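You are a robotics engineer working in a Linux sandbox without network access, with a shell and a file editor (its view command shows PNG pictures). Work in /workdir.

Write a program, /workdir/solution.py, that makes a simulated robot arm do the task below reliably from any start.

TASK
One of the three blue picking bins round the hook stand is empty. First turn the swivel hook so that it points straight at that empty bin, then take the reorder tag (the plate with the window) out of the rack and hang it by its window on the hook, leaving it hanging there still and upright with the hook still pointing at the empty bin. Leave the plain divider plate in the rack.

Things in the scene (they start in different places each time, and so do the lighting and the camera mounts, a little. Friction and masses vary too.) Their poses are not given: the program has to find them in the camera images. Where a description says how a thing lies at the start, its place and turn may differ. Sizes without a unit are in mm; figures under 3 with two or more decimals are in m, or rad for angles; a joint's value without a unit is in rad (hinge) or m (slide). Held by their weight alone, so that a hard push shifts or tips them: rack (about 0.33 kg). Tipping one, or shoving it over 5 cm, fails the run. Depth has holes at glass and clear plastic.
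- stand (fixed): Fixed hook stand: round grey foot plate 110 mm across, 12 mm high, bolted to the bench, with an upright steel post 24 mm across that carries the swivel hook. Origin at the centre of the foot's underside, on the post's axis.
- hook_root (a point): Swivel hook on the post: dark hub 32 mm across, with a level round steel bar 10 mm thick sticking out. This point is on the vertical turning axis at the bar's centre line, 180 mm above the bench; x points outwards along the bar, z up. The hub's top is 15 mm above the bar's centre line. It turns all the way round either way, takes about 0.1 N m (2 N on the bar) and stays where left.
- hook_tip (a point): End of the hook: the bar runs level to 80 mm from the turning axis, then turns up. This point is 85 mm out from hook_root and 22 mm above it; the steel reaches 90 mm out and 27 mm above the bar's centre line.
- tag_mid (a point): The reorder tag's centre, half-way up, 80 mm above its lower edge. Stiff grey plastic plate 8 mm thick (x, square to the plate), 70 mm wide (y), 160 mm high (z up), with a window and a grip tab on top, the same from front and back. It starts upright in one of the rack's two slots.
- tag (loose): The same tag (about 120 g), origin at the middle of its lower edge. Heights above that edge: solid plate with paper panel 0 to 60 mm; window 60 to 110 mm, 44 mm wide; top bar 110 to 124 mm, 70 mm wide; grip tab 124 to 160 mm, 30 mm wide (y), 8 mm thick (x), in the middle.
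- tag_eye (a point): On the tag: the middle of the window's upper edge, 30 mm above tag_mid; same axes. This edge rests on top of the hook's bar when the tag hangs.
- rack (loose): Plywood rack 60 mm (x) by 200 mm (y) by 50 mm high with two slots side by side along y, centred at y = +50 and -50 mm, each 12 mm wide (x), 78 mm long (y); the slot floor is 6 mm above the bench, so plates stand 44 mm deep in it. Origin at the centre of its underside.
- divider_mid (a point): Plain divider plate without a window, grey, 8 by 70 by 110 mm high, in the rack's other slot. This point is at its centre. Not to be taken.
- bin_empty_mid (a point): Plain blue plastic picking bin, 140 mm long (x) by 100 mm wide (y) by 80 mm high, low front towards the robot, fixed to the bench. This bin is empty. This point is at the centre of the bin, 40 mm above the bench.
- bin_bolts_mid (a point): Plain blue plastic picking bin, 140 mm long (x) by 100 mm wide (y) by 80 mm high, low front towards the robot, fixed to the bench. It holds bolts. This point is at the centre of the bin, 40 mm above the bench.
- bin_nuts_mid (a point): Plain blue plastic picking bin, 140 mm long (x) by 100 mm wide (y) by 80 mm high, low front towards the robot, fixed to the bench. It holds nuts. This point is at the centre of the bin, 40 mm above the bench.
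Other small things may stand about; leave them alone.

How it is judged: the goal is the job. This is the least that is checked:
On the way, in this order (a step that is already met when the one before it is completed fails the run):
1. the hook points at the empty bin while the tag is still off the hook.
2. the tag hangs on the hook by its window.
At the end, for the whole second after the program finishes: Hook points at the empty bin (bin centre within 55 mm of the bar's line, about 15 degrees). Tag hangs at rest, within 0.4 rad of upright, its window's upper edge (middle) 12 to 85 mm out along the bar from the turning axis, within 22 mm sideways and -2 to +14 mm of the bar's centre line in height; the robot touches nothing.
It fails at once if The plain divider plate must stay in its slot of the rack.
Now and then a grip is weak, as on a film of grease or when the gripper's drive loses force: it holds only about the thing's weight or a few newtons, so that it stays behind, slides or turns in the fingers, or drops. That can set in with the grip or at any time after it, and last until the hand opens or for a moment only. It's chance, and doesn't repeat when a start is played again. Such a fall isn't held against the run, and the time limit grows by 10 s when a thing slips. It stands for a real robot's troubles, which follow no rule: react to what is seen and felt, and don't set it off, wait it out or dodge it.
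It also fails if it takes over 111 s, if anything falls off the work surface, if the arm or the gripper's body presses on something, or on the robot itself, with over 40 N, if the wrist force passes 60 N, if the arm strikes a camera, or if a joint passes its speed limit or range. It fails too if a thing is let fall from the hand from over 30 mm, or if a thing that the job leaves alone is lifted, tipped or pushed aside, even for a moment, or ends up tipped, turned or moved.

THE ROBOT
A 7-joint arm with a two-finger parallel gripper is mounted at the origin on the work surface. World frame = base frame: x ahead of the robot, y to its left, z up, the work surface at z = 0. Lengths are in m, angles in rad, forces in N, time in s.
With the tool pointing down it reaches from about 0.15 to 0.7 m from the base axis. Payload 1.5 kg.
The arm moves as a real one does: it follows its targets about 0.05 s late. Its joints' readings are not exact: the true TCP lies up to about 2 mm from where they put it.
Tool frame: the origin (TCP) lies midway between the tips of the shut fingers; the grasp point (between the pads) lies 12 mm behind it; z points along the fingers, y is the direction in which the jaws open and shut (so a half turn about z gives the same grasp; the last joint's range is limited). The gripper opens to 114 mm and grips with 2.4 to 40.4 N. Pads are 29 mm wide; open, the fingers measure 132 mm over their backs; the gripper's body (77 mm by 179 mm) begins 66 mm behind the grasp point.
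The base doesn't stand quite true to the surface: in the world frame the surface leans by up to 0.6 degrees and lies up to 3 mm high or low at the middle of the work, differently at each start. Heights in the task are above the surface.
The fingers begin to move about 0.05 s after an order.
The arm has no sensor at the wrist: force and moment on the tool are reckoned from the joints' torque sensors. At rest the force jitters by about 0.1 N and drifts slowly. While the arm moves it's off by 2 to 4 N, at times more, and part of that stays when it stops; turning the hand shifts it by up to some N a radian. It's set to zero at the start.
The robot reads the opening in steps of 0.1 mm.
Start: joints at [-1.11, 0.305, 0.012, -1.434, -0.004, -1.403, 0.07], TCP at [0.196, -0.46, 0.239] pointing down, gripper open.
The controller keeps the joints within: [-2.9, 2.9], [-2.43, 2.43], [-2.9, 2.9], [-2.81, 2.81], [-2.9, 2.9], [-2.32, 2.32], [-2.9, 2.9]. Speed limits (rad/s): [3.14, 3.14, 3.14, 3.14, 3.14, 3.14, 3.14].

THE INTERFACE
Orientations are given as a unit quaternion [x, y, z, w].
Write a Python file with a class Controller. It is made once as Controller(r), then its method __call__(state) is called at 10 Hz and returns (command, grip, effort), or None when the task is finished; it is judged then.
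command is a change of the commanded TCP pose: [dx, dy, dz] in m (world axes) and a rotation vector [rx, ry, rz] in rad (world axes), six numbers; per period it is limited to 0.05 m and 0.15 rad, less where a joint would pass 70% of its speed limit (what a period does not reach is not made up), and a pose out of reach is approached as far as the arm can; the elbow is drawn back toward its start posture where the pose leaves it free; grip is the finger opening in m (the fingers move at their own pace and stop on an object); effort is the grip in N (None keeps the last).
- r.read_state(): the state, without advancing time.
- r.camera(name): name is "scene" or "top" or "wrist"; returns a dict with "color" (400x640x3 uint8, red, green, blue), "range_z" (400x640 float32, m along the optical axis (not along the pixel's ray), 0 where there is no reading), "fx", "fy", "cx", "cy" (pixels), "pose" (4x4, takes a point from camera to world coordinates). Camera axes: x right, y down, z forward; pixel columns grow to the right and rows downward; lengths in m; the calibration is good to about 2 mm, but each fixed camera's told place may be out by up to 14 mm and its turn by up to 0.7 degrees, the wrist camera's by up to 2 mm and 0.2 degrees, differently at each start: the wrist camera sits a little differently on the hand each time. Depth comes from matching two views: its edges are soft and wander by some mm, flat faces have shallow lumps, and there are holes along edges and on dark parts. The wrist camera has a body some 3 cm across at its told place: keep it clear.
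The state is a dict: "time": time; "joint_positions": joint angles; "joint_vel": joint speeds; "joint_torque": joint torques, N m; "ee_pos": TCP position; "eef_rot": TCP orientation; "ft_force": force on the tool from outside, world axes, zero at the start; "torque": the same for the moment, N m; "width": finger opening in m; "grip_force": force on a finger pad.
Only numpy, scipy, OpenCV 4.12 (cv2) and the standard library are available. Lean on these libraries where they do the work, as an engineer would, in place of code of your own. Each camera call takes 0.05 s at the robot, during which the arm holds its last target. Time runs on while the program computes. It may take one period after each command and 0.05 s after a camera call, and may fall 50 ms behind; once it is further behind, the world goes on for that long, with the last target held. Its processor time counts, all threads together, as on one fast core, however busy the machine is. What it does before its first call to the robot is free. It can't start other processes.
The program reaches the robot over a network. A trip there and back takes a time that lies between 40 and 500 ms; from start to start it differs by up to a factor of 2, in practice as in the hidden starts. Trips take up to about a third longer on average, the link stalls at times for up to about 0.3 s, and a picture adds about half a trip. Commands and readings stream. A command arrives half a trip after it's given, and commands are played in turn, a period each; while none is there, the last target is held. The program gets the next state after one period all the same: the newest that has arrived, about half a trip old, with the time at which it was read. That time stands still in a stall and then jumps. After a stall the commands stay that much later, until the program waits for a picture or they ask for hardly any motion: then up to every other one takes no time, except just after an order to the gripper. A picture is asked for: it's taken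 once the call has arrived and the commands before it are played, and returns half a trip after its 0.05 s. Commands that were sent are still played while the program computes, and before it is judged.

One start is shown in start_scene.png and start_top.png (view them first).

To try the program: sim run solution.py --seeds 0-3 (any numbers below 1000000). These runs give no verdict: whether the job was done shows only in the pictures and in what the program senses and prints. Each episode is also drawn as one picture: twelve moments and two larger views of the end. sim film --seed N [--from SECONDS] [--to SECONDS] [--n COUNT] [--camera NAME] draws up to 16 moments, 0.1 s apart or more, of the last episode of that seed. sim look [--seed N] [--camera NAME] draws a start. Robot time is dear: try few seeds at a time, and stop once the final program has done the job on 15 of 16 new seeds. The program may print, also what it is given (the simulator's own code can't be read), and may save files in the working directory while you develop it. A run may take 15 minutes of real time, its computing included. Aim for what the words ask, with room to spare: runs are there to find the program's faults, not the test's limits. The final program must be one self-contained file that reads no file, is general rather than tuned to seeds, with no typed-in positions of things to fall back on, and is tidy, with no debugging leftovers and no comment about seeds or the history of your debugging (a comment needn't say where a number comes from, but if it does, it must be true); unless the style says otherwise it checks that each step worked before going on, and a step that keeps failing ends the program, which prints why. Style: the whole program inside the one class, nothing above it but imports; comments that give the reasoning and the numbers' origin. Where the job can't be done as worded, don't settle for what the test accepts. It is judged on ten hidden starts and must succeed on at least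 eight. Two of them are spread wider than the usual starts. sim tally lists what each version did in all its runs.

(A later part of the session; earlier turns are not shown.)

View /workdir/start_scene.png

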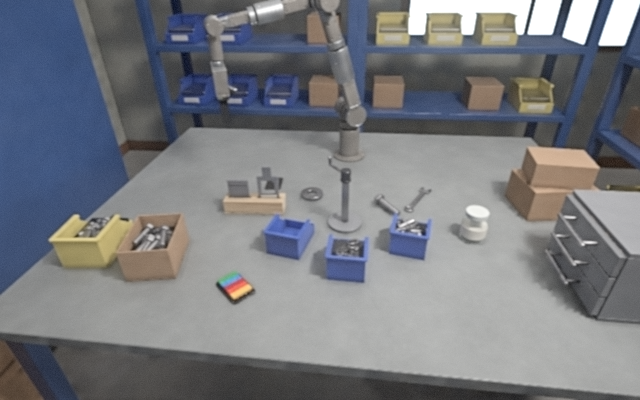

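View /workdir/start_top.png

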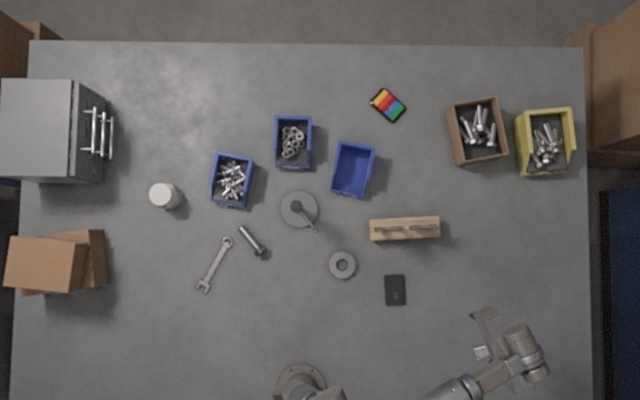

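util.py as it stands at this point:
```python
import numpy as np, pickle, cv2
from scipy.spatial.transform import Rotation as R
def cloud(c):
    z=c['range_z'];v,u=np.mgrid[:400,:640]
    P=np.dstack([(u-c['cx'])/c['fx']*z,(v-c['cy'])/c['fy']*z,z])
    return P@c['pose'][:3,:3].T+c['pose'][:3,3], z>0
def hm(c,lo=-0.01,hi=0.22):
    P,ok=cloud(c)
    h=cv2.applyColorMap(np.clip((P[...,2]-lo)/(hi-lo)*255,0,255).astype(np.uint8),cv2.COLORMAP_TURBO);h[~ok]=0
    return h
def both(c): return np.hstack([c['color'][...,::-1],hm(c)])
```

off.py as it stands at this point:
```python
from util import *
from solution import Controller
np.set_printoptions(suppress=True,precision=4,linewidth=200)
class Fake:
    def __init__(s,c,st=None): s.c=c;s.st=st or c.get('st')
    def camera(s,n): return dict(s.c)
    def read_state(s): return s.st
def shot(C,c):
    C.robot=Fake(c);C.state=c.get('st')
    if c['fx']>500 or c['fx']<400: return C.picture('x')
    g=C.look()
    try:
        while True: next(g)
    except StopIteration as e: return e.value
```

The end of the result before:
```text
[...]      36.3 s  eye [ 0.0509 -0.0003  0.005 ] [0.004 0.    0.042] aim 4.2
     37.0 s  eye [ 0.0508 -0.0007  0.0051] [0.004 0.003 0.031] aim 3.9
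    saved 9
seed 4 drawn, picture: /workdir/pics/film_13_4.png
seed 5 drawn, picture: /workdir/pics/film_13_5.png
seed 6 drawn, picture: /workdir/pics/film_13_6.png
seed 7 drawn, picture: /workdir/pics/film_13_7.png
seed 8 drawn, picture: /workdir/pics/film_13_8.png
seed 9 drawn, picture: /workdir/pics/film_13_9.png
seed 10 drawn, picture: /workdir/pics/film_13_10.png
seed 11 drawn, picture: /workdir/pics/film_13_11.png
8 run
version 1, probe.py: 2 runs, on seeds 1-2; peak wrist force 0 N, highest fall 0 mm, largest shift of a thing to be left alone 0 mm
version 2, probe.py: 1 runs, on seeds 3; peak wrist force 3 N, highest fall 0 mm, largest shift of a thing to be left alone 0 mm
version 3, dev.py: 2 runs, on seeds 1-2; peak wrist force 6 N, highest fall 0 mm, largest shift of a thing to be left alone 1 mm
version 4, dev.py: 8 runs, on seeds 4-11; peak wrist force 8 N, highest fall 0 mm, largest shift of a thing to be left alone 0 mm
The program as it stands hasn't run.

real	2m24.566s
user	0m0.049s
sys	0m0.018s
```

```bash
cd /workdir; python3 -c "
from util import *
np.set_printoptions(suppress=True,precision=4,linewidth=200)
for k,a,b in ((6,13.5,18),(8,14.5,17.2),(9,5,16)):
    log,p,_=pickle.load(open(f'data/r_{k}.pkl','rb'));print(k)
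    for st,T,j in log:
        if a<st['time']<b: print(round(st['time'],2),T[:3,3],st['ee_pos'],round(st['width'],4),round(st['grip_force'],1),st['ft_force'].round(1))
ims=[]
for k,i in ((2,1),(2,2),(9,2),(9,3)):
    log,p,_=pickle.load(open(f'data/r_{k}.pkl','rb'));ims.append(both(p[i]))
cv2.imwrite('m.png',np.vstack(ims))
"
```

View /workdir/m.png

```text
6
13.57 [ 0.4982 -0.3011  0.1362] [ 0.4987 -0.2996  0.1418] 0.056 0.0 [4.  1.6 0.7]
13.68 [ 0.4982 -0.3011  0.1362] [ 0.4986 -0.2997  0.138 ] 0.056 0.0 [ 3.9  2.1 -0.8]
13.79 [ 0.4982 -0.3011  0.1362] [ 0.4986 -0.2996  0.136 ] 0.056 0.0 [ 3.   2.6 -0.1]
13.88 [ 0.4982 -0.3011  0.1362] [ 0.4987 -0.2997  0.1358] 0.056 0.0 [ 3.6  1.9 -0.6]
13.97 [ 0.4982 -0.3011  0.1362] [ 0.4987 -0.2996  0.1356] 0.056 0.0 [ 3.8  2.1 -0.3]
14.08 [ 0.4982 -0.3011  0.1362] [ 0.4986 -0.2996  0.1354] 0.0491 0.0 [ 3.5  2.6 -0.8]
14.18 [ 0.4982 -0.3011  0.1362] [ 0.4986 -0.2995  0.1352] 0.0382 0.0 [ 3.9  1.8 -0.6]
14.28 [ 0.4982 -0.3011  0.1377] [ 0.4984 -0.3     0.1351] 0.0298 19.9 [3.1 0.7 0.6]
14.39 [ 0.4982 -0.3011  0.1408] [ 0.4986 -0.3     0.1351] 0.0298 19.9 [4.4 0.2 1.4]
14.49 [ 0.4982 -0.3011  0.1455] [ 0.4985 -0.2995  0.1346] 0.03 6.3 [3.9 2.3 0.7]
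14.59 [ 0.4982 -0.3011  0.1518] [ 0.4984 -0.2995  0.1344] 0.03 2.7 [ 3.9  1.5 -0.4]
14.68 [ 0.4982 -0.3011  0.1565] [ 0.4979 -0.2991  0.135 ] 0.03 2.6 [ 3.6  0.4 -0.5]
14.75 [ 0.4982 -0.3011  0.1596] [ 0.4967 -0.2987  0.1365] 0.03 2.6 [ 4.  -0.3 -1.7]
14.88 [ 0.4982 -0.3011  0.1612] [ 0.4971 -0.2988  0.1436] 0.03 2.6 [ 3.1  0.  -2.2]
14.98 [ 0.4982 -0.3011  0.1612] [ 0.4979 -0.2989  0.1507] 0.03 2.6 [ 2.9  1.4 -0.7]
15.08 [ 0.4982 -0.3011  0.1612] [ 0.4984 -0.2991  0.1562] 0.03 2.6 [ 3.9 -0.5 -0.2]
15.18 [ 0.4982 -0.3011  0.1612] [ 0.4985 -0.2992  0.1594] 0.0299 2.6 [3.2 1.2 0.1]
15.24 [ 0.4988 -0.2993  0.1654] [ 0.4986 -0.2992  0.1605] 0.0299 2.6 [4.  1.  0.2]
15.78 [ 0.4988 -0.2993  0.174 ] [ 0.4988 -0.2993  0.1611] 0.0299 2.6 [ 3.3  1.6 -0.8]
15.88 [ 0.4988 -0.2993  0.1869] [ 0.4988 -0.2993  0.1611] 0.0299 2.6 [ 3.4  1.7 -0.5]
15.98 [ 0.4988 -0.2993  0.2041] [ 0.4983 -0.2992  0.1622] 0.0299 2.6 [ 4.   1.5 -2.2]
16.04 [ 0.4988 -0.2993  0.2213] [ 0.4982 -0.2993  0.1651] 0.0293 2.4 [ 3.1  0.2 -1.6]
16.19 [ 0.4988 -0.2993  0.2213] [ 0.4983 -0.2997  0.1806] 0.0028 0.0 [ 3.5  0.8 -1.4]
8
14.53 [ 0.4504 -0.2881  0.1366] [ 0.4507 -0.2865  0.1421] 0.056 0.0 [-1.7  1.3 -0.5]
14.63 [ 0.4504 -0.2881  0.1366] [ 0.4507 -0.2865  0.1385] 0.056 0.0 [-1.5  0.3 -0.9]
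14.72 [ 0.4504 -0.2881  0.1366] [ 0.4507 -0.2865  0.1368] 0.056 0.0 [-1.6  1.4 -0.2]
14.82 [ 0.4504 -0.2881  0.1366] [ 0.4507 -0.2866  0.1366] 0.056 0.0 [-2.   1.6 -0.3]
14.95 [ 0.4504 -0.2881  0.1366] [ 0.4506 -0.2865  0.1366] 0.0559 0.0 [-1.2  1.3 -0.3]
15.05 [ 0.4504 -0.2881  0.1366] [ 0.4506 -0.2865  0.1366] 0.0481 0.0 [-1.7  1.6  0.1]
15.15 [ 0.4504 -0.2881  0.1366] [ 0.4506 -0.2865  0.1366] 0.0373 0.0 [-0.9  1.7 -0.1]
15.24 [ 0.4504 -0.2881  0.1366] [ 0.4505 -0.2866  0.1366] 0.0298 20.0 [-1.3  1.6 -0.3]
15.32 [ 0.4504 -0.2881  0.1381] [ 0.4505 -0.2866  0.1366] 0.0298 20.0 [-1.   1.5 -2.4]
15.44 [ 0.4504 -0.2881  0.1412] [ 0.4505 -0.2866  0.1366] 0.0298 20.0 [-0.9  1.7 -1.9]
15.54 [ 0.4504 -0.2881  0.1459] [ 0.4505 -0.2866  0.1366] 0.0298 20.0 [-0.8  0.7 -1.2]
15.63 [ 0.4504 -0.2881  0.1522] [ 0.4494 -0.2859  0.1365] 0.0299 10.9 [-0.9  1.  -0.4]
15.74 [ 0.4504 -0.2881  0.1569] [ 0.4488 -0.2853  0.138 ] 0.0299 8.0 [-0.1  2.  -2. ]
15.85 [ 0.4504 -0.2881  0.16  ] [ 0.4491 -0.2855  0.1427] 0.0298 20.0 [-0.8  2.9 -3.1]
15.95 [ 0.4504 -0.2881  0.1616] [ 0.4499 -0.2861  0.1501] 0.0298 20.0 [-1.3  1.8 -2.2]
16.03 [ 0.4504 -0.2881  0.1616] [ 0.4503 -0.2864  0.1552] 0.0298 20.0 [-2.5 -0.6 -2.7]
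16.12 [ 0.4504 -0.2881  0.1616] [ 0.4504 -0.2864  0.1589] 0.0298 20.0 [-1.5  2.4 -2.5]
16.23 [ 0.4504 -0.2881  0.1616] [ 0.4505 -0.2865  0.1612] 0.0298 20.0 [-1.9  2.4 -2.4]
16.34 [ 0.4505 -0.2865  0.1664] [ 0.4505 -0.2865  0.1615] 0.0298 20.0 [-2.1  1.5 -2.3]
16.73 [ 0.4505 -0.2865  0.176 ] [ 0.4505 -0.2866  0.1616] 0.0298 20.0 [-1.8  0.5 -2.9]
16.81 [ 0.4505 -0.2865  0.1905] [ 0.4504 -0.2864  0.1618] 0.0298 20.0 [-1.2  0.8 -3.2]
16.93 [ 0.4505 -0.2865  0.2098] [ 0.4501 -0.2859  0.1681] 0.0298 20.0 [-0.9  1.8 -2.5]
17.01 [ 0.4505 -0.2865  0.2291] [ 0.4507 -0.286   0.1768] 0.0298 20.0 [ 0.3  0.8 -2.9]
17.09 [ 0.4505 -0.2865  0.2435] [ 0.4511 -0.2861  0.1889] 0.0298 20.0 [-1.5 -0.2 -3.7]
9
5.15 [0.5466 0.0689 0.3599] [0.559  0.0633 0.3795] 0.0004 0.0 [1.3 1.8 0.2]
5.24 [0.5341 0.0745 0.3403] [0.559  0.0634 0.3795] 0.0004 0.0 [1.5 1.6 0.1]
5.34 [0.5174 0.0819 0.3141] [0.5592 0.0635 0.377 ] 0.0004 0.0 [-0.   0.4  1.5]
5.43 [0.5008 0.0893 0.2879] [0.5566 0.0656 0.3714] 0.0004 0.0 [0.6 1.  3. ]
5.54 [0.4841 0.0967 0.2618] [0.5504 0.0678 0.3598] 0.0004 0.0 [1.6 1.  3.1]
5.65 [0.4716 0.1023 0.2421] [0.538  0.0745 0.3396] 0.0004 0.0 [2.9 2.  2. ]
5.73 [0.4633 0.106  0.2291] [0.5241 0.0805 0.3188] 0.0004 0.0 [1.8 0.7 1.9]
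5.83 [0.4592 0.1078 0.2225] [0.5068 0.0884 0.2928] 0.0004 0.0 [1.5 0.5 1.1]
5.94 [0.4592 0.1078 0.22  ] [0.4884 0.0965 0.2646] 0.0004 0.0 [ 2.2  0.3 -0.3]
6.04 [0.4592 0.1078 0.215 ] [0.4736 0.1043 0.244 ] 0.0004 0.0 [ 1.1  0.5 -0.9]
6.15 [0.4592 0.1078 0.2075] [0.4641 0.1113 0.2292] 0.0004 0.0 [0.2 1.7 1.4]
6.24 [0.4592 0.1078 0.1975] [0.4594 0.1117 0.2227] 0.0004 0.0 [ 0.8  1.2 -0.6]
6.33 [0.4592 0.1078 0.1875] [0.4594 0.111  0.2203] 0.0004 0.0 [1.5 0.9 1.4]
6.43 [0.4592 0.1078 0.1775] [0.4611 0.1092 0.2171] 0.0004 0.0 [1.6 3.2 1.6]
6.54 [0.4592 0.1078 0.17  ] [0.4601 0.1065 0.2108] 0.0004 0.0 [0.7 1.9 2.7]
6.64 [0.4592 0.1078 0.165 ] [0.4589 0.1044 0.2006] 0.0004 0.0 [-0.6  1.5  1.5]
6.74 [0.4592 0.1078 0.1625] [0.4592 0.1056 0.1898] 0.0004 0.0 [0.1 2.2 0.4]
6.85 [0.4594 0.1095 0.1625] [0.4589 0.1081 0.1785] 0.0004 0.0 [-0.6  1.3  1.1]
6.94 [0.4599 0.1128 0.1625] [0.4586 0.1099 0.1711] 0.0004 0.0 [1.5 1.9 0.9]
7.04 [0.461  0.1178 0.1625] [0.4585 0.1108 0.1656] 0.0004 0.0 [0.5 3.7 1.6]
7.14 [0.4632 0.1241 0.1625] [0.459  0.1094 0.1628] 0.0004 0.0 [0.6 1.  1.2]
7.22 [0.4662 0.1301 0.1625] [0.4592 0.1081 0.1621] 0.0004 0.0 [-0.   1.6  0.5]
7.35 [0.4701 0.1357 0.1625] [0.4581 0.1082 0.161 ] 0.0004 0.0 [ 2.3  0.3 -0.2]
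7.44 [0.4746 0.1407 0.1625] [0.4595 0.115  0.1613] 0.0004 0.0 [0.7 0.3 0.7]
7.53 [0.4797 0.145  0.1625] [0.4616 0.1235 0.1618] 0.0004 0.3 [0.4 0.8 1.2]
7.64 [0.4853 0.1487 0.1625] [0.4643 0.1273 0.1619] 0.0004 1.0 [-0.2 -0.1  1.4]
7.74 [0.4913 0.1517 0.1625] [0.4685 0.1305 0.162 ] 0.0004 5.4 [ 0.4 -0.1 -0.1]
7.84 [0.4977 0.1539 0.1625] [0.4739 0.1367 0.1623] 0.0004 1.1 [-0.6 -0.2 -0. ]
7.91 [0.5043 0.1552 0.1625] [0.4775 0.1399 0.1623] 0.0004 1.1 [-0.4 -2.9  1.3]
8.05 [0.511  0.1556 0.1625] [0.4846 0.1482 0.1624] 0.0004 1.0 [-1.   0.1  2.1]
8.12 [0.5177 0.1551 0.1625] [0.4885 0.1523 0.1623] 0.0004 0.9 [-0.8 -2.2  0.3]
8.23 [0.5243 0.1538 0.1625] [0.4954 0.1549 0.1623] 0.0004 0.8 [-2.4 -0.8  0.5]
8.33 [0.5307 0.1517 0.1625] [0.5018 0.1564 0.1623] 0.0004 0.0 [-3.6  0.5  0.4]
8.4 [0.5367 0.1487 0.1625] [0.5068 0.1584 0.1623] 0.0004 1.9 [1.3 0.6 0.5]
8.54 [0.5423 0.1451 0.1625] [0.5142 0.1595 0.162 ] 0.0004 1.5 [-4.5  0.   0.4]
8.65 [0.5475 0.1407 0.1625] [0.522  0.1574 0.1621] 0.0004 1.6 [-3.   1.2  0.5]
8.73 [0.5519 0.1356 0.1625] [0.5276 0.1561 0.1621] 0.0004 1.4 [-4.4  0.1  0.8]
8.83 [0.5557 0.1301 0.1625] [0.5341 0.1536 0.1623] 0.0004 1.4 [-3.3  1.2  1. ]
8.9 [0.5581 0.1256 0.1625] [0.5389 0.1508 0.1626] 0.0004 1.3 [-2.2  2.2  0.4]
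9.04 [0.5594 0.1225 0.1625] [0.5469 0.1441 0.1626] 0.0004 0.9 [-2.4  4.2  0.9]
9.13 [0.56   0.121  0.1625] [0.551  0.1386 0.1627] 0.0004 1.2 [-1.8  2.1  2.3]
9.24 [0.56   0.121  0.1625] [0.5558 0.1319 0.1628] 0.0004 1.1 [-1.3  4.5  0.1]
9.32 [0.56   0.121  0.1625] [0.5581 0.1271 0.1629] 0.0004 1.0 [-1.9  4.   1.8]
9.43 [0.5602 0.1244 0.1625] [0.5602 0.1233 0.1629] 0.0004 1.5 [-1.1  4.9  0.7]
9.54 [0.5604 0.129  0.1648] [0.5603 0.1218 0.1629] 0.0004 1.2 [-2.   4.8  0.2]
9.64 [0.5604 0.129  0.1751] [0.5603 0.121  0.1629] 0.0004 1.2 [-0.7  4.8  1.6]
9.74 [0.5604 0.129  0.1889] [0.5603 0.1202 0.1629] 0.0004 1.2 [-1.7  5.8  2.8]
9.84 [0.5604 0.129  0.2026] [0.5622 0.1203 0.163 ] 0.0004 0.0 [-0.2  2.1  0.9]
9.92 [0.5604 0.129  0.2163] [0.5636 0.1211 0.1642] 0.0004 0.0 [-1.4  0.9  1.1]
10.04 [0.5589 0.122  0.225 ] [0.5614 0.1251 0.1713] 0.0004 0.0 [1.1 2.  0.2]
10.15 [0.5561 0.1093 0.2294] [0.5611 0.1275 0.1846] 0.0004 0.0 [1.7 0.8 1.9]
10.24 [0.5534 0.0966 0.2339] [0.5622 0.1269 0.1975] 0.0004 0.0 [1.1 2.9 2.1]
10.34 [0.5506 0.0839 0.2384] [0.5624 0.126  0.2112] 0.0004 0.0 [0.8 3.1 1.2]
10.44 [0.5479 0.0712 0.2428] [0.5596 0.1239 0.2212] 0.0004 0.0 [-0.2  1.4  1.5]
10.53 [0.5458 0.0616 0.2462] [0.5587 0.1173 0.2275] 0.0004 0.0 [2.2 2.3 1.6]
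10.59 [0.5444 0.0553 0.2484] [0.5569 0.1066 0.2318] 0.0004 0.0 [2.3 1.3 0.7]
10.75 [0.5437 0.0521 0.2495] [0.552  0.0817 0.2389] 0.0004 0.0 [ 1.2 -0.1  1.5]
10.84 [0.5437 0.0521 0.2495] [0.5486 0.071  0.2429] 0.0004 0.0 [0.3 1.5 0.5]
10.94 [0.5437 0.0521 0.2495] [0.5452 0.0609 0.2464] 0.0004 0.0 [1.4 0.6 1.2]
11.03 [0.5437 0.0521 0.2495] [0.5444 0.0554 0.2484] 0.0004 0.0 [0.5 0.2 0.3]
11.13 [0.5443 0.0542 0.2452] [0.5433 0.0521 0.2496] 0.0004 0.0 [ 0.7  2.2 -0.8]
11.69 [0.5458 0.0595 0.2362] [0.5436 0.0516 0.2498] 0.0004 0.0 [1.9 1.3 0.3]
11.74 [0.5474 0.0648 0.2272] [0.5436 0.0517 0.2498] 0.0004 0.0 [1.6 1.1 0. ]
11.88 [0.5481 0.0675 0.2226] [0.5438 0.052  0.2495] 0.0004 0.0 [1.3 0.6 0.4]
11.97 [0.5481 0.0675 0.2201] [0.5441 0.0548 0.2469] 0.0004 0.0 [1.1 1.3 2.4]
12.08 [0.5481 0.0675 0.2151] [0.5459 0.0603 0.2382] 0.0004 0.0 [0.7 0.1 2.5]
12.2 [0.5481 0.0675 0.2076] [0.5474 0.0669 0.227 ] 0.0004 0.0 [0.9 1.  1.1]
12.3 [0.5481 0.0675 0.1976] [0.5487 0.0715 0.2223] 0.0004 0.0 [1.3 2.8 0.7]
12.39 [0.5481 0.0675 0.1876] [0.5489 0.07   0.2198] 0.0004 0.0 [1.3 1.3 2.4]
12.48 [0.5481 0.0675 0.1776] [0.5484 0.0676 0.2149] 0.0004 0.0 [-0.5  1.6  1.4]
12.58 [0.5481 0.0675 0.1701] [0.5482 0.0673 0.2077] 0.0004 0.0 [ 2.8  1.2 -1.3]
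12.69 [0.5481 0.0675 0.1651] [0.5488 0.0671 0.1999] 0.0004 0.0 [0.5 0.5 1.1]
12.78 [0.5481 0.0675 0.1626] [0.5486 0.0673 0.191 ] 0.0004 0.0 [1.  0.6 2.4]
12.89 [0.5493 0.0687 0.1626] [0.5484 0.0677 0.1792] 0.0004 0.0 [0.  1.8 0.9]
12.98 [0.5515 0.071  0.1626] [0.5482 0.0679 0.1717] 0.0004 0.0 [1.7 1.8 0.3]
13.06 [0.5544 0.0748 0.1626] [0.5482 0.068  0.1672] 0.0004 0.0 [0.4 3.2 0.2]
13.11 [0.5571 0.0788 0.1626] [0.5483 0.0681 0.165 ] 0.0004 0.0 [1.1 2.3 1.8]
13.27 [0.5586 0.0817 0.1626] [0.5483 0.0684 0.1619] 0.0004 0.0 [-0.   0.8  1.2]
13.38 [0.5593 0.0831 0.1626] [0.548  0.0699 0.1607] 0.0004 0.0 [0.9 0.2 0.6]
13.49 [0.5593 0.0831 0.1626] [0.5524 0.0731 0.1613] 0.0004 0.0 [0.6 1.  1.2]
13.58 [0.5593 0.0831 0.1626] [0.5566 0.0777 0.1617] 0.0004 0.0 [-0.2  0.5  1.1]
13.69 [0.5591 0.0798 0.1626] [0.5581 0.0811 0.162 ] 0.0004 0.6 [ 1.5 -0.1 -0.1]
13.79 [0.5589 0.0751 0.1645] [0.558  0.0811 0.1622] 0.0004 0.6 [-0.  -0.2 -0.4]
13.88 [0.5589 0.0751 0.1744] [0.5583 0.0813 0.1622] 0.0004 0.8 [-0.2 -0.  -0.8]
13.96 [0.5589 0.0751 0.1876] [0.5583 0.0813 0.1622] 0.0004 0.9 [-0.1 -0.2 -0.7]
14.1 [0.5589 0.0751 0.2008] [0.5587 0.0816 0.1621] 0.0004 0.9 [-0.3 -0.6  1.3]
14.18 [0.5589 0.0751 0.214 ] [0.5591 0.0808 0.162 ] 0.0004 0.1 [0.8 2.1 1.5]
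14.3 [0.5572 0.0725 0.2259] [0.5595 0.0789 0.1692] 0.0004 0.0 [ 0.7  1.6 -1.1]
14.38 [0.5521 0.0648 0.2354] [0.5592 0.0781 0.1807] 0.0004 0.0 [-1.2  0.7  0.5]
14.45 [0.5483 0.0591 0.2425] [0.5597 0.0775 0.1902] 0.0004 0.0 [1.1 1.1 0.9]
14.6 [0.5458 0.0553 0.2473] [0.5598 0.0776 0.2102] 0.0004 0.0 [1.3 2.1 0.5]
14.67 [0.5446 0.0533 0.2496] [0.5595 0.0771 0.2185] 0.0004 0.0 [1.4 1.3 2. ]
14.78 [0.5446 0.0533 0.2496] [0.554  0.0729 0.2312] 0.0004 0.0 [-0.   3.2 -1. ]
14.84 [0.5446 0.0533 0.2496] [0.5507 0.0668 0.2368] 0.0004 0.0 [1.8 1.4 2.1]
14.98 [0.5446 0.0533 0.2496] [0.5464 0.0546 0.2459] 0.0004 0.0 [ 0.1  1.8 -0.4]
15.09 [0.5452 0.0557 0.2451] [0.5447 0.0538 0.249 ] 0.0004 0.0 [0.9 2.4 0.8]
15.64 [0.5467 0.0607 0.2361] [0.5445 0.0533 0.2496] 0.0004 0.0 [1.9 2.  0.7]
15.74 [0.5482 0.0657 0.2271] [0.5446 0.0536 0.2496] 0.0004 0.0 [2.3 1.1 0.7]
15.84 [0.549  0.0681 0.2226] [0.5456 0.0543 0.2496] 0.0004 0.0 [0.8 0.9 1.1]
15.94 [0.549  0.0681 0.2201] [0.5488 0.0576 0.2471] 0.0004 0.0 [1.9 2.3 1.8]
```

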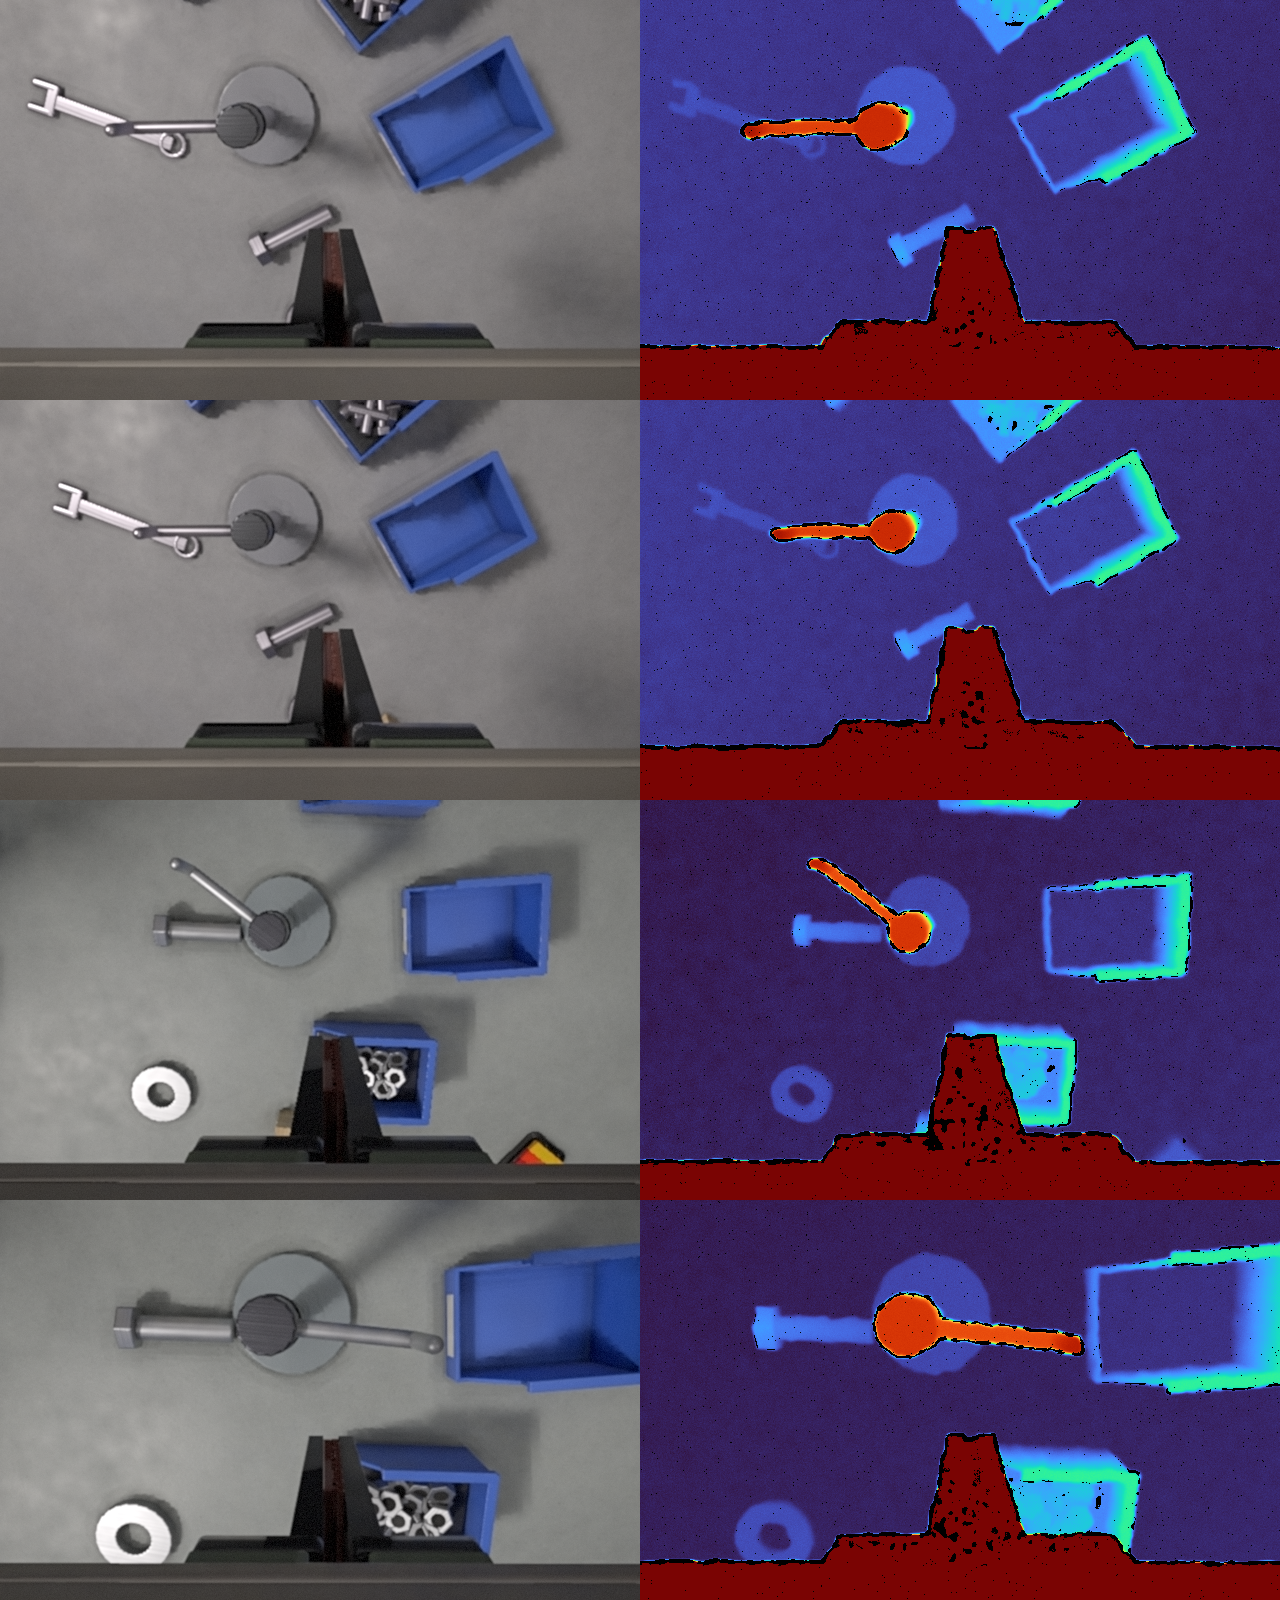

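```bash
cd /workdir; cat > t1.py <<'E'
from off import *
C=Controller(None)
for k in range(10):
    log,p,m=pickle.load(open(f'data/r_{k}.pkl','rb'))
    c=p[1];s=shot(C,c);C.bench=C.bench_plane(s);Tt=C.tool()
    s0=shot(C,p[0]);b=C.find_empty_bin(s0);post=C.find_post(s0,b)
    h=C.find_hook(s,post);bb=C.find_empty_bin(s)
    L=C.local(Tt,s['xyz'])[c['range_z']>0]
    f=L[(L[:,2]>-.045)&(L[:,2]<-.005)&(abs(L[:,1])<.02)&(abs(L[:,0]-.0145)<.005)]
    lo,hi=np.percentile(f[:,1],[3,97])
    g=L[(L[:,2]>-.02)&(L[:,2]<.01)&(abs(L[:,1])<.02)&(abs(L[:,0]-.0145)<.005)]
    cam=np.linalg.inv(Tt)@c['pose']
    print(k,h is not None,bb is not None,C.bench,'face',np.median(f[:,0]).round(4),'mid',round((lo+hi)/2,4),round(hi-lo,4),'tip',np.percentile(g[:,2],97).round(4),'cam',cam[:3,3],round(np.degrees(np.arcsin(cam[0,2])),1))
    if h is None or bb is None:
        P=s['points'];H=C.height(C.bench,P);print('  ',np.percentile(H[H>.17],[10,30,50,70,90]))
        bl=C.blue(s)&s['valid'];print('  ',np.percentile(s['hsv'][bl],[1,10,50,90],axis=0).T)
        m2=bl&(np.linalg.norm((s['xyz']-b)[...,:2],axis=2)<.11);print(C.rectangle(s['xyz'][m2]))
E
python3 t1.py
```

```text
0 True True [-0.0011  0.0036 -0.0014] face 0.0127 mid -0.0003 0.0166 tip 0.0003 cam [ 0.0657 -0.0028 -0.1644] -13.4
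1 True True [-0.0098 -0.0019  0.0062] face 0.0135 mid -0.0021 0.0172 tip 0.0033 cam [ 0.0656 -0.003  -0.1644] -13.4
2 True False [-0.0028  0.0076  0.0004] face 0.0144 mid 0.0004 0.0171 tip 0.0028 cam [ 0.0643 -0.0028 -0.1641] -13.4
   [0.1837 0.1878 0.1939 0.1945 0.1954]
   [[112. 112. 113. 113.]
 [ 98. 142. 156. 180.]
 [ 60.  94. 144. 167.]]
(array([ 0.6264, -0.0044,  0.    ]), 0.14606496691703796, 0.13408932089805603, np.float64(2.8917406059149027))
3 True True [-0.0097 -0.003   0.0062] face 0.013 mid 0.0002 0.0173 tip 0.003 cam [ 0.0642 -0.0023 -0.1639] -13.5
4 True True [-0.0111  0.0018  0.0085] face 0.0128 mid -0.0012 0.0166 tip -0.0003 cam [ 0.0648 -0.0042 -0.1637] -13.6
5 True True [-0.0002  0.0069  0.0011] face 0.0144 mid -0.0011 0.0173 tip 0.0057 cam [ 0.0658 -0.003  -0.1638] -13.4
6 True True [-0.0051 -0.0021  0.0034] face 0.0128 mid -0.0019 0.0171 tip 0.0016 cam [ 0.0648 -0.0039 -0.1638] -13.5
7 True True [-0.0083  0.0035  0.0052] face 0.013 mid -0.0011 0.0169 tip 0.0028 cam [ 0.0655 -0.0027 -0.1642] -13.4
8 True True [-0.0093 -0.0071  0.005 ] face 0.0155 mid 0.0001 0.0176 tip 0.0034 cam [ 0.0666 -0.003  -0.1643] -13.3
9 True False [ 0.0039 -0.0048 -0.0069] face 0.0107 mid -0.0 0.0163 tip -0.0018 cam [ 0.0638 -0.0033 -0.164 ] -13.5
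   [0.1839 0.186  0.1943 0.195  0.1959]
   [[111. 112. 113. 113.]
 [ 90. 134. 152. 194.]
 [ 27.  75. 146. 171.]]
(array([0.7313, 0.0949, 0.    ]), 0.15068554878234863, 0.11279653757810593, np.float64(0.007512377440801368))
```

```bash
cd /workdir; cat > t2.py <<'E'
from off import *
from scipy import ndimage
C=Controller(None)
ims=[]
for k in (2,9):
    log,p,m=pickle.load(open(f'data/r_{k}.pkl','rb'));s=shot(C,p[1])
    xyz=s['xyz'];blue=C.blue(s);b0=blue.copy()
    blue &= ~s["valid"] | ((np.abs(xyz[..., 2] - 0.04) < 0.09) & (np.hypot(xyz[..., 0], xyz[..., 1]) < 1.05))
    inside = cv2.distanceTransform(blue.astype(np.uint8), cv2.DIST_L2, 5);pixel = s["pose"][2, 3] / s["fx"]
    core = inside > 0.025 / pixel
    near = cv2.distanceTransform((~core).astype(np.uint8), cv2.DIST_L2, 5) < 0.04 / pixel
    P=xyz[near&blue&s['valid']];print(C.rectangle(P));H=P[:,2]
    for a in np.arange(-.01,.09,.01):
        m=(H>a)&(H<a+.01)
        if m.sum()>20: print(round(a,2),m.sum(),C.rectangle(P[m]))
    ims.append(np.dstack([b0*255,(near&blue&s['valid'])*255,core*255]).astype(np.uint8))
for k in (0,8,7):
    log,p,m=pickle.load(open(f'data/r_{k}.pkl','rb'))
    v=np.array([l[0]['joint_vel'] for l in log]);i=abs(v).max(1).argmax();print(k,log[i][0]['time'],v[i],log[i][0]['joint_positions'])
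log,p,m=pickle.load(open('data/r_1.pkl','rb'))
d=[np.clip(cv2.absdiff(p[i]['color'],p[i+1]['color'])*4.,0,255).astype(np.uint8)[140:300,240:400] for i in range(9,13)]
for k in range(10):
    log,p,m=pickle.load(open(f'data/r_{k}.pkl','rb'))
    if len(p)<6: continue
    C.bench,C.hook,C.rack=m['bench'],m['hook'],m['rack']
    s=shot(C,p[3 if k!=9 else 6]);T=C.tag_in_rack(s);P=s['points'];hs=s['hsv'][s['valid']];H=C.height(C.bench,P)
    on=(C.tag_distance(T,P)<.002)&(H>.06);L=C.local(C.rack,P);rk=(abs(L[:,0])<.05)&(abs(L[:,1])<.12)&(abs(H-.05)<.003)&~on
    print(k,'tag',np.percentile(hs[on],[50,95],axis=0).ravel(),'rack',np.percentile(hs[rk],[10,50,90],axis=0).T.ravel(), 'bench',np.percentile(H[H<.01],[1,10,50,90,99]))
cv2.imwrite('m.png',np.vstack([np.hstack(ims),cv2.resize(np.hstack(d),None,fx=2,fy=2)]))
E
python3 t2.py
```

View /workdir/m.png

```text
(array([ 0.6264, -0.0044,  0.    ]), 0.14606496691703796, 0.13408932089805603, np.float64(2.8917406059149027))
-0.01 37 (array([0.6313, 0.0026, 0.    ]), 0.11211372911930084, 0.07814706116914749, np.float64(2.8487466664347183))
0.0 8135 (array([ 0.6214, -0.0093,  0.    ]), 0.1342499852180481, 0.11371845006942749, np.float64(2.8144586005580026))
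0.01 361 (array([ 0.6371, -0.0284,  0.    ]), 0.14881953597068787, 0.06617063283920288, np.float64(0.29917818527895657))
0.02 425 (array([0.6256, 0.0109, 0.    ]), 0.13668005168437958, 0.09703272581100464, np.float64(2.8950104351013017))
0.03 474 (array([0.6253, 0.0105, 0.    ]), 0.13649298250675201, 0.09746753424406052, np.float64(2.8890052731592823))
0.04 525 (array([0.6347, 0.0069, 0.    ]), 0.11647652089595795, 0.10277440398931503, np.float64(2.8874314781131))
0.05 564 (array([0.6418, 0.0076, 0.    ]), 0.10391461849212646, 0.09866426140069962, np.float64(2.8932418298213802))
0.06 260 (array([0.6488, 0.0019, 0.    ]), 0.1086411103606224, 0.10593626648187637, np.float64(1.3103455637717634))
0.07 2063 (array([0.6502, 0.0038, 0.    ]), 0.10597961395978928, 0.09788099676370621, np.float64(1.3353703564288564))
0.08 46 (array([0.6568, 0.008 , 0.    ]), 0.10210620611906052, 0.08804620057344437, np.float64(1.4937666559512812))
(array([0.7489, 0.0949, 0.    ]), 0.18368954956531525, 0.11316478997468948, np.float64(0.04571938941144739))
-0.01 5694 (array([0.7255, 0.0982, 0.    ]), 0.13613268733024597, 0.10476130247116089, np.float64(0.03605548105652518))
0.0 3161 (array([0.7489, 0.0986, 0.    ]), 0.1832725554704666, 0.10508120059967041, np.float64(0.0441611447293176))
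0.01 425 (array([0.729 , 0.0904, 0.    ]), 0.133656308054924, 0.09007909893989563, np.float64(0.036998131891493945))
0.02 721 (array([0.7263, 0.0909, 0.    ]), 0.13899648189544678, 0.0999344065785408, np.float64(0.03345746546401741))
0.03 474 (array([0.7329, 0.0927, 0.    ]), 0.1261194795370102, 0.09787249565124512, np.float64(0.043772672750059104))
0.04 486 (array([0.7411, 0.0898, 0.    ]), 0.11282459646463394, 0.09854286909103394, np.float64(0.00494814706358342))
0.05 468 (array([0.7463, 0.0915, 0.    ]), 0.1002272441983223, 0.09332487732172012, np.float64(0.01645204589920898))
0.06 372 (array([0.7555, 0.092 , 0.    ]), 0.10680145770311356, 0.10155551135540009, np.float64(1.5876954779098325))
0.07 2006 (array([0.7526, 0.0926, 0.    ]), 0.10423646122217178, 0.09725569188594818, np.float64(1.6189587670323282))
0 9.8833 [-0.3157 -0.1395  0.0109 -0.2005  0.1932 -0.097  -1.6847] [ 0.3204  0.2878  0.0591 -1.4007 -0.0112 -1.4511  0.7966]
8 10.9917 [-0.506  -0.026  -0.0383 -0.0398  0.1689  0.0561 -1.9464] [-0.1057  0.3086  0.0853 -1.367  -0.0255 -1.4668  0.5303]
7 10.2083 [-0.627   0.0276 -0.1661  0.0308  0.0147 -0.0891 -1.5371] [-0.0585  0.1997 -0.0542 -1.5165  0.0117 -1.4222 -0.1056]
0 tag [ 13.  21. 106.  16.  64. 125.] rack [ 17.  17.  18.  77.  87.  97. 140. 177. 192.] bench [-0.0038 -0.0028 -0.0014  0.0001  0.0043]
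1 tag [ 16.  23. 107. 165.  55. 119.] rack [ 18.  19.  19.  70.  76.  82. 124. 161. 186.] bench [-0.0039 -0.0028 -0.0012  0.0005  0.0044]
3 tag [ 15.  25. 102. 173.  76. 117.] rack [ 17.  17.  18.  79.  86.  93. 114. 147. 176.] bench [-0.0032 -0.0021 -0.0007  0.0008  0.0045]
4 tag [ 13.  19.  91. 165.  72. 125.] rack [ 15.  15.  16.  84.  93. 102. 100. 134. 167.] bench [-0.0023 -0.0013  0.0001  0.0018  0.0063]
5 tag [ 20.   9. 111.  90.  47. 123.] rack [ 15.  15.  16.  82.  90.  97. 128. 167. 178.] bench [-0.0031 -0.0021 -0.0007  0.0007  0.0046]
6 tag [ 15.   10.5  86.  120.   57.  129. ] rack [ 16.  17.  19.  68.  90.  99.  77. 126. 173.] bench [-0.0028 -0.0019 -0.0006  0.0007  0.0046]
7 tag [ 13.  30. 109.  17.  67. 135.] rack [ 16.  17.  18.  70.  78.  89. 101. 154. 189.] bench [-0.003  -0.0019 -0.0005  0.0012  0.0053]
8 tag [ 15.  30.  97.  18.  69. 125.] rack [ 18.  19.  20.  72.  76.  81. 119. 177. 188.] bench [-0.0044 -0.0033 -0.0017 -0.0001  0.0037]
9 tag [ 16.  15.  92. 150.  57. 114.] rack [ 17.  17.  18.  71.  79.  85.  94. 145. 175.] bench [-0.0026 -0.0016 -0.0004  0.0009  0.0055]
```

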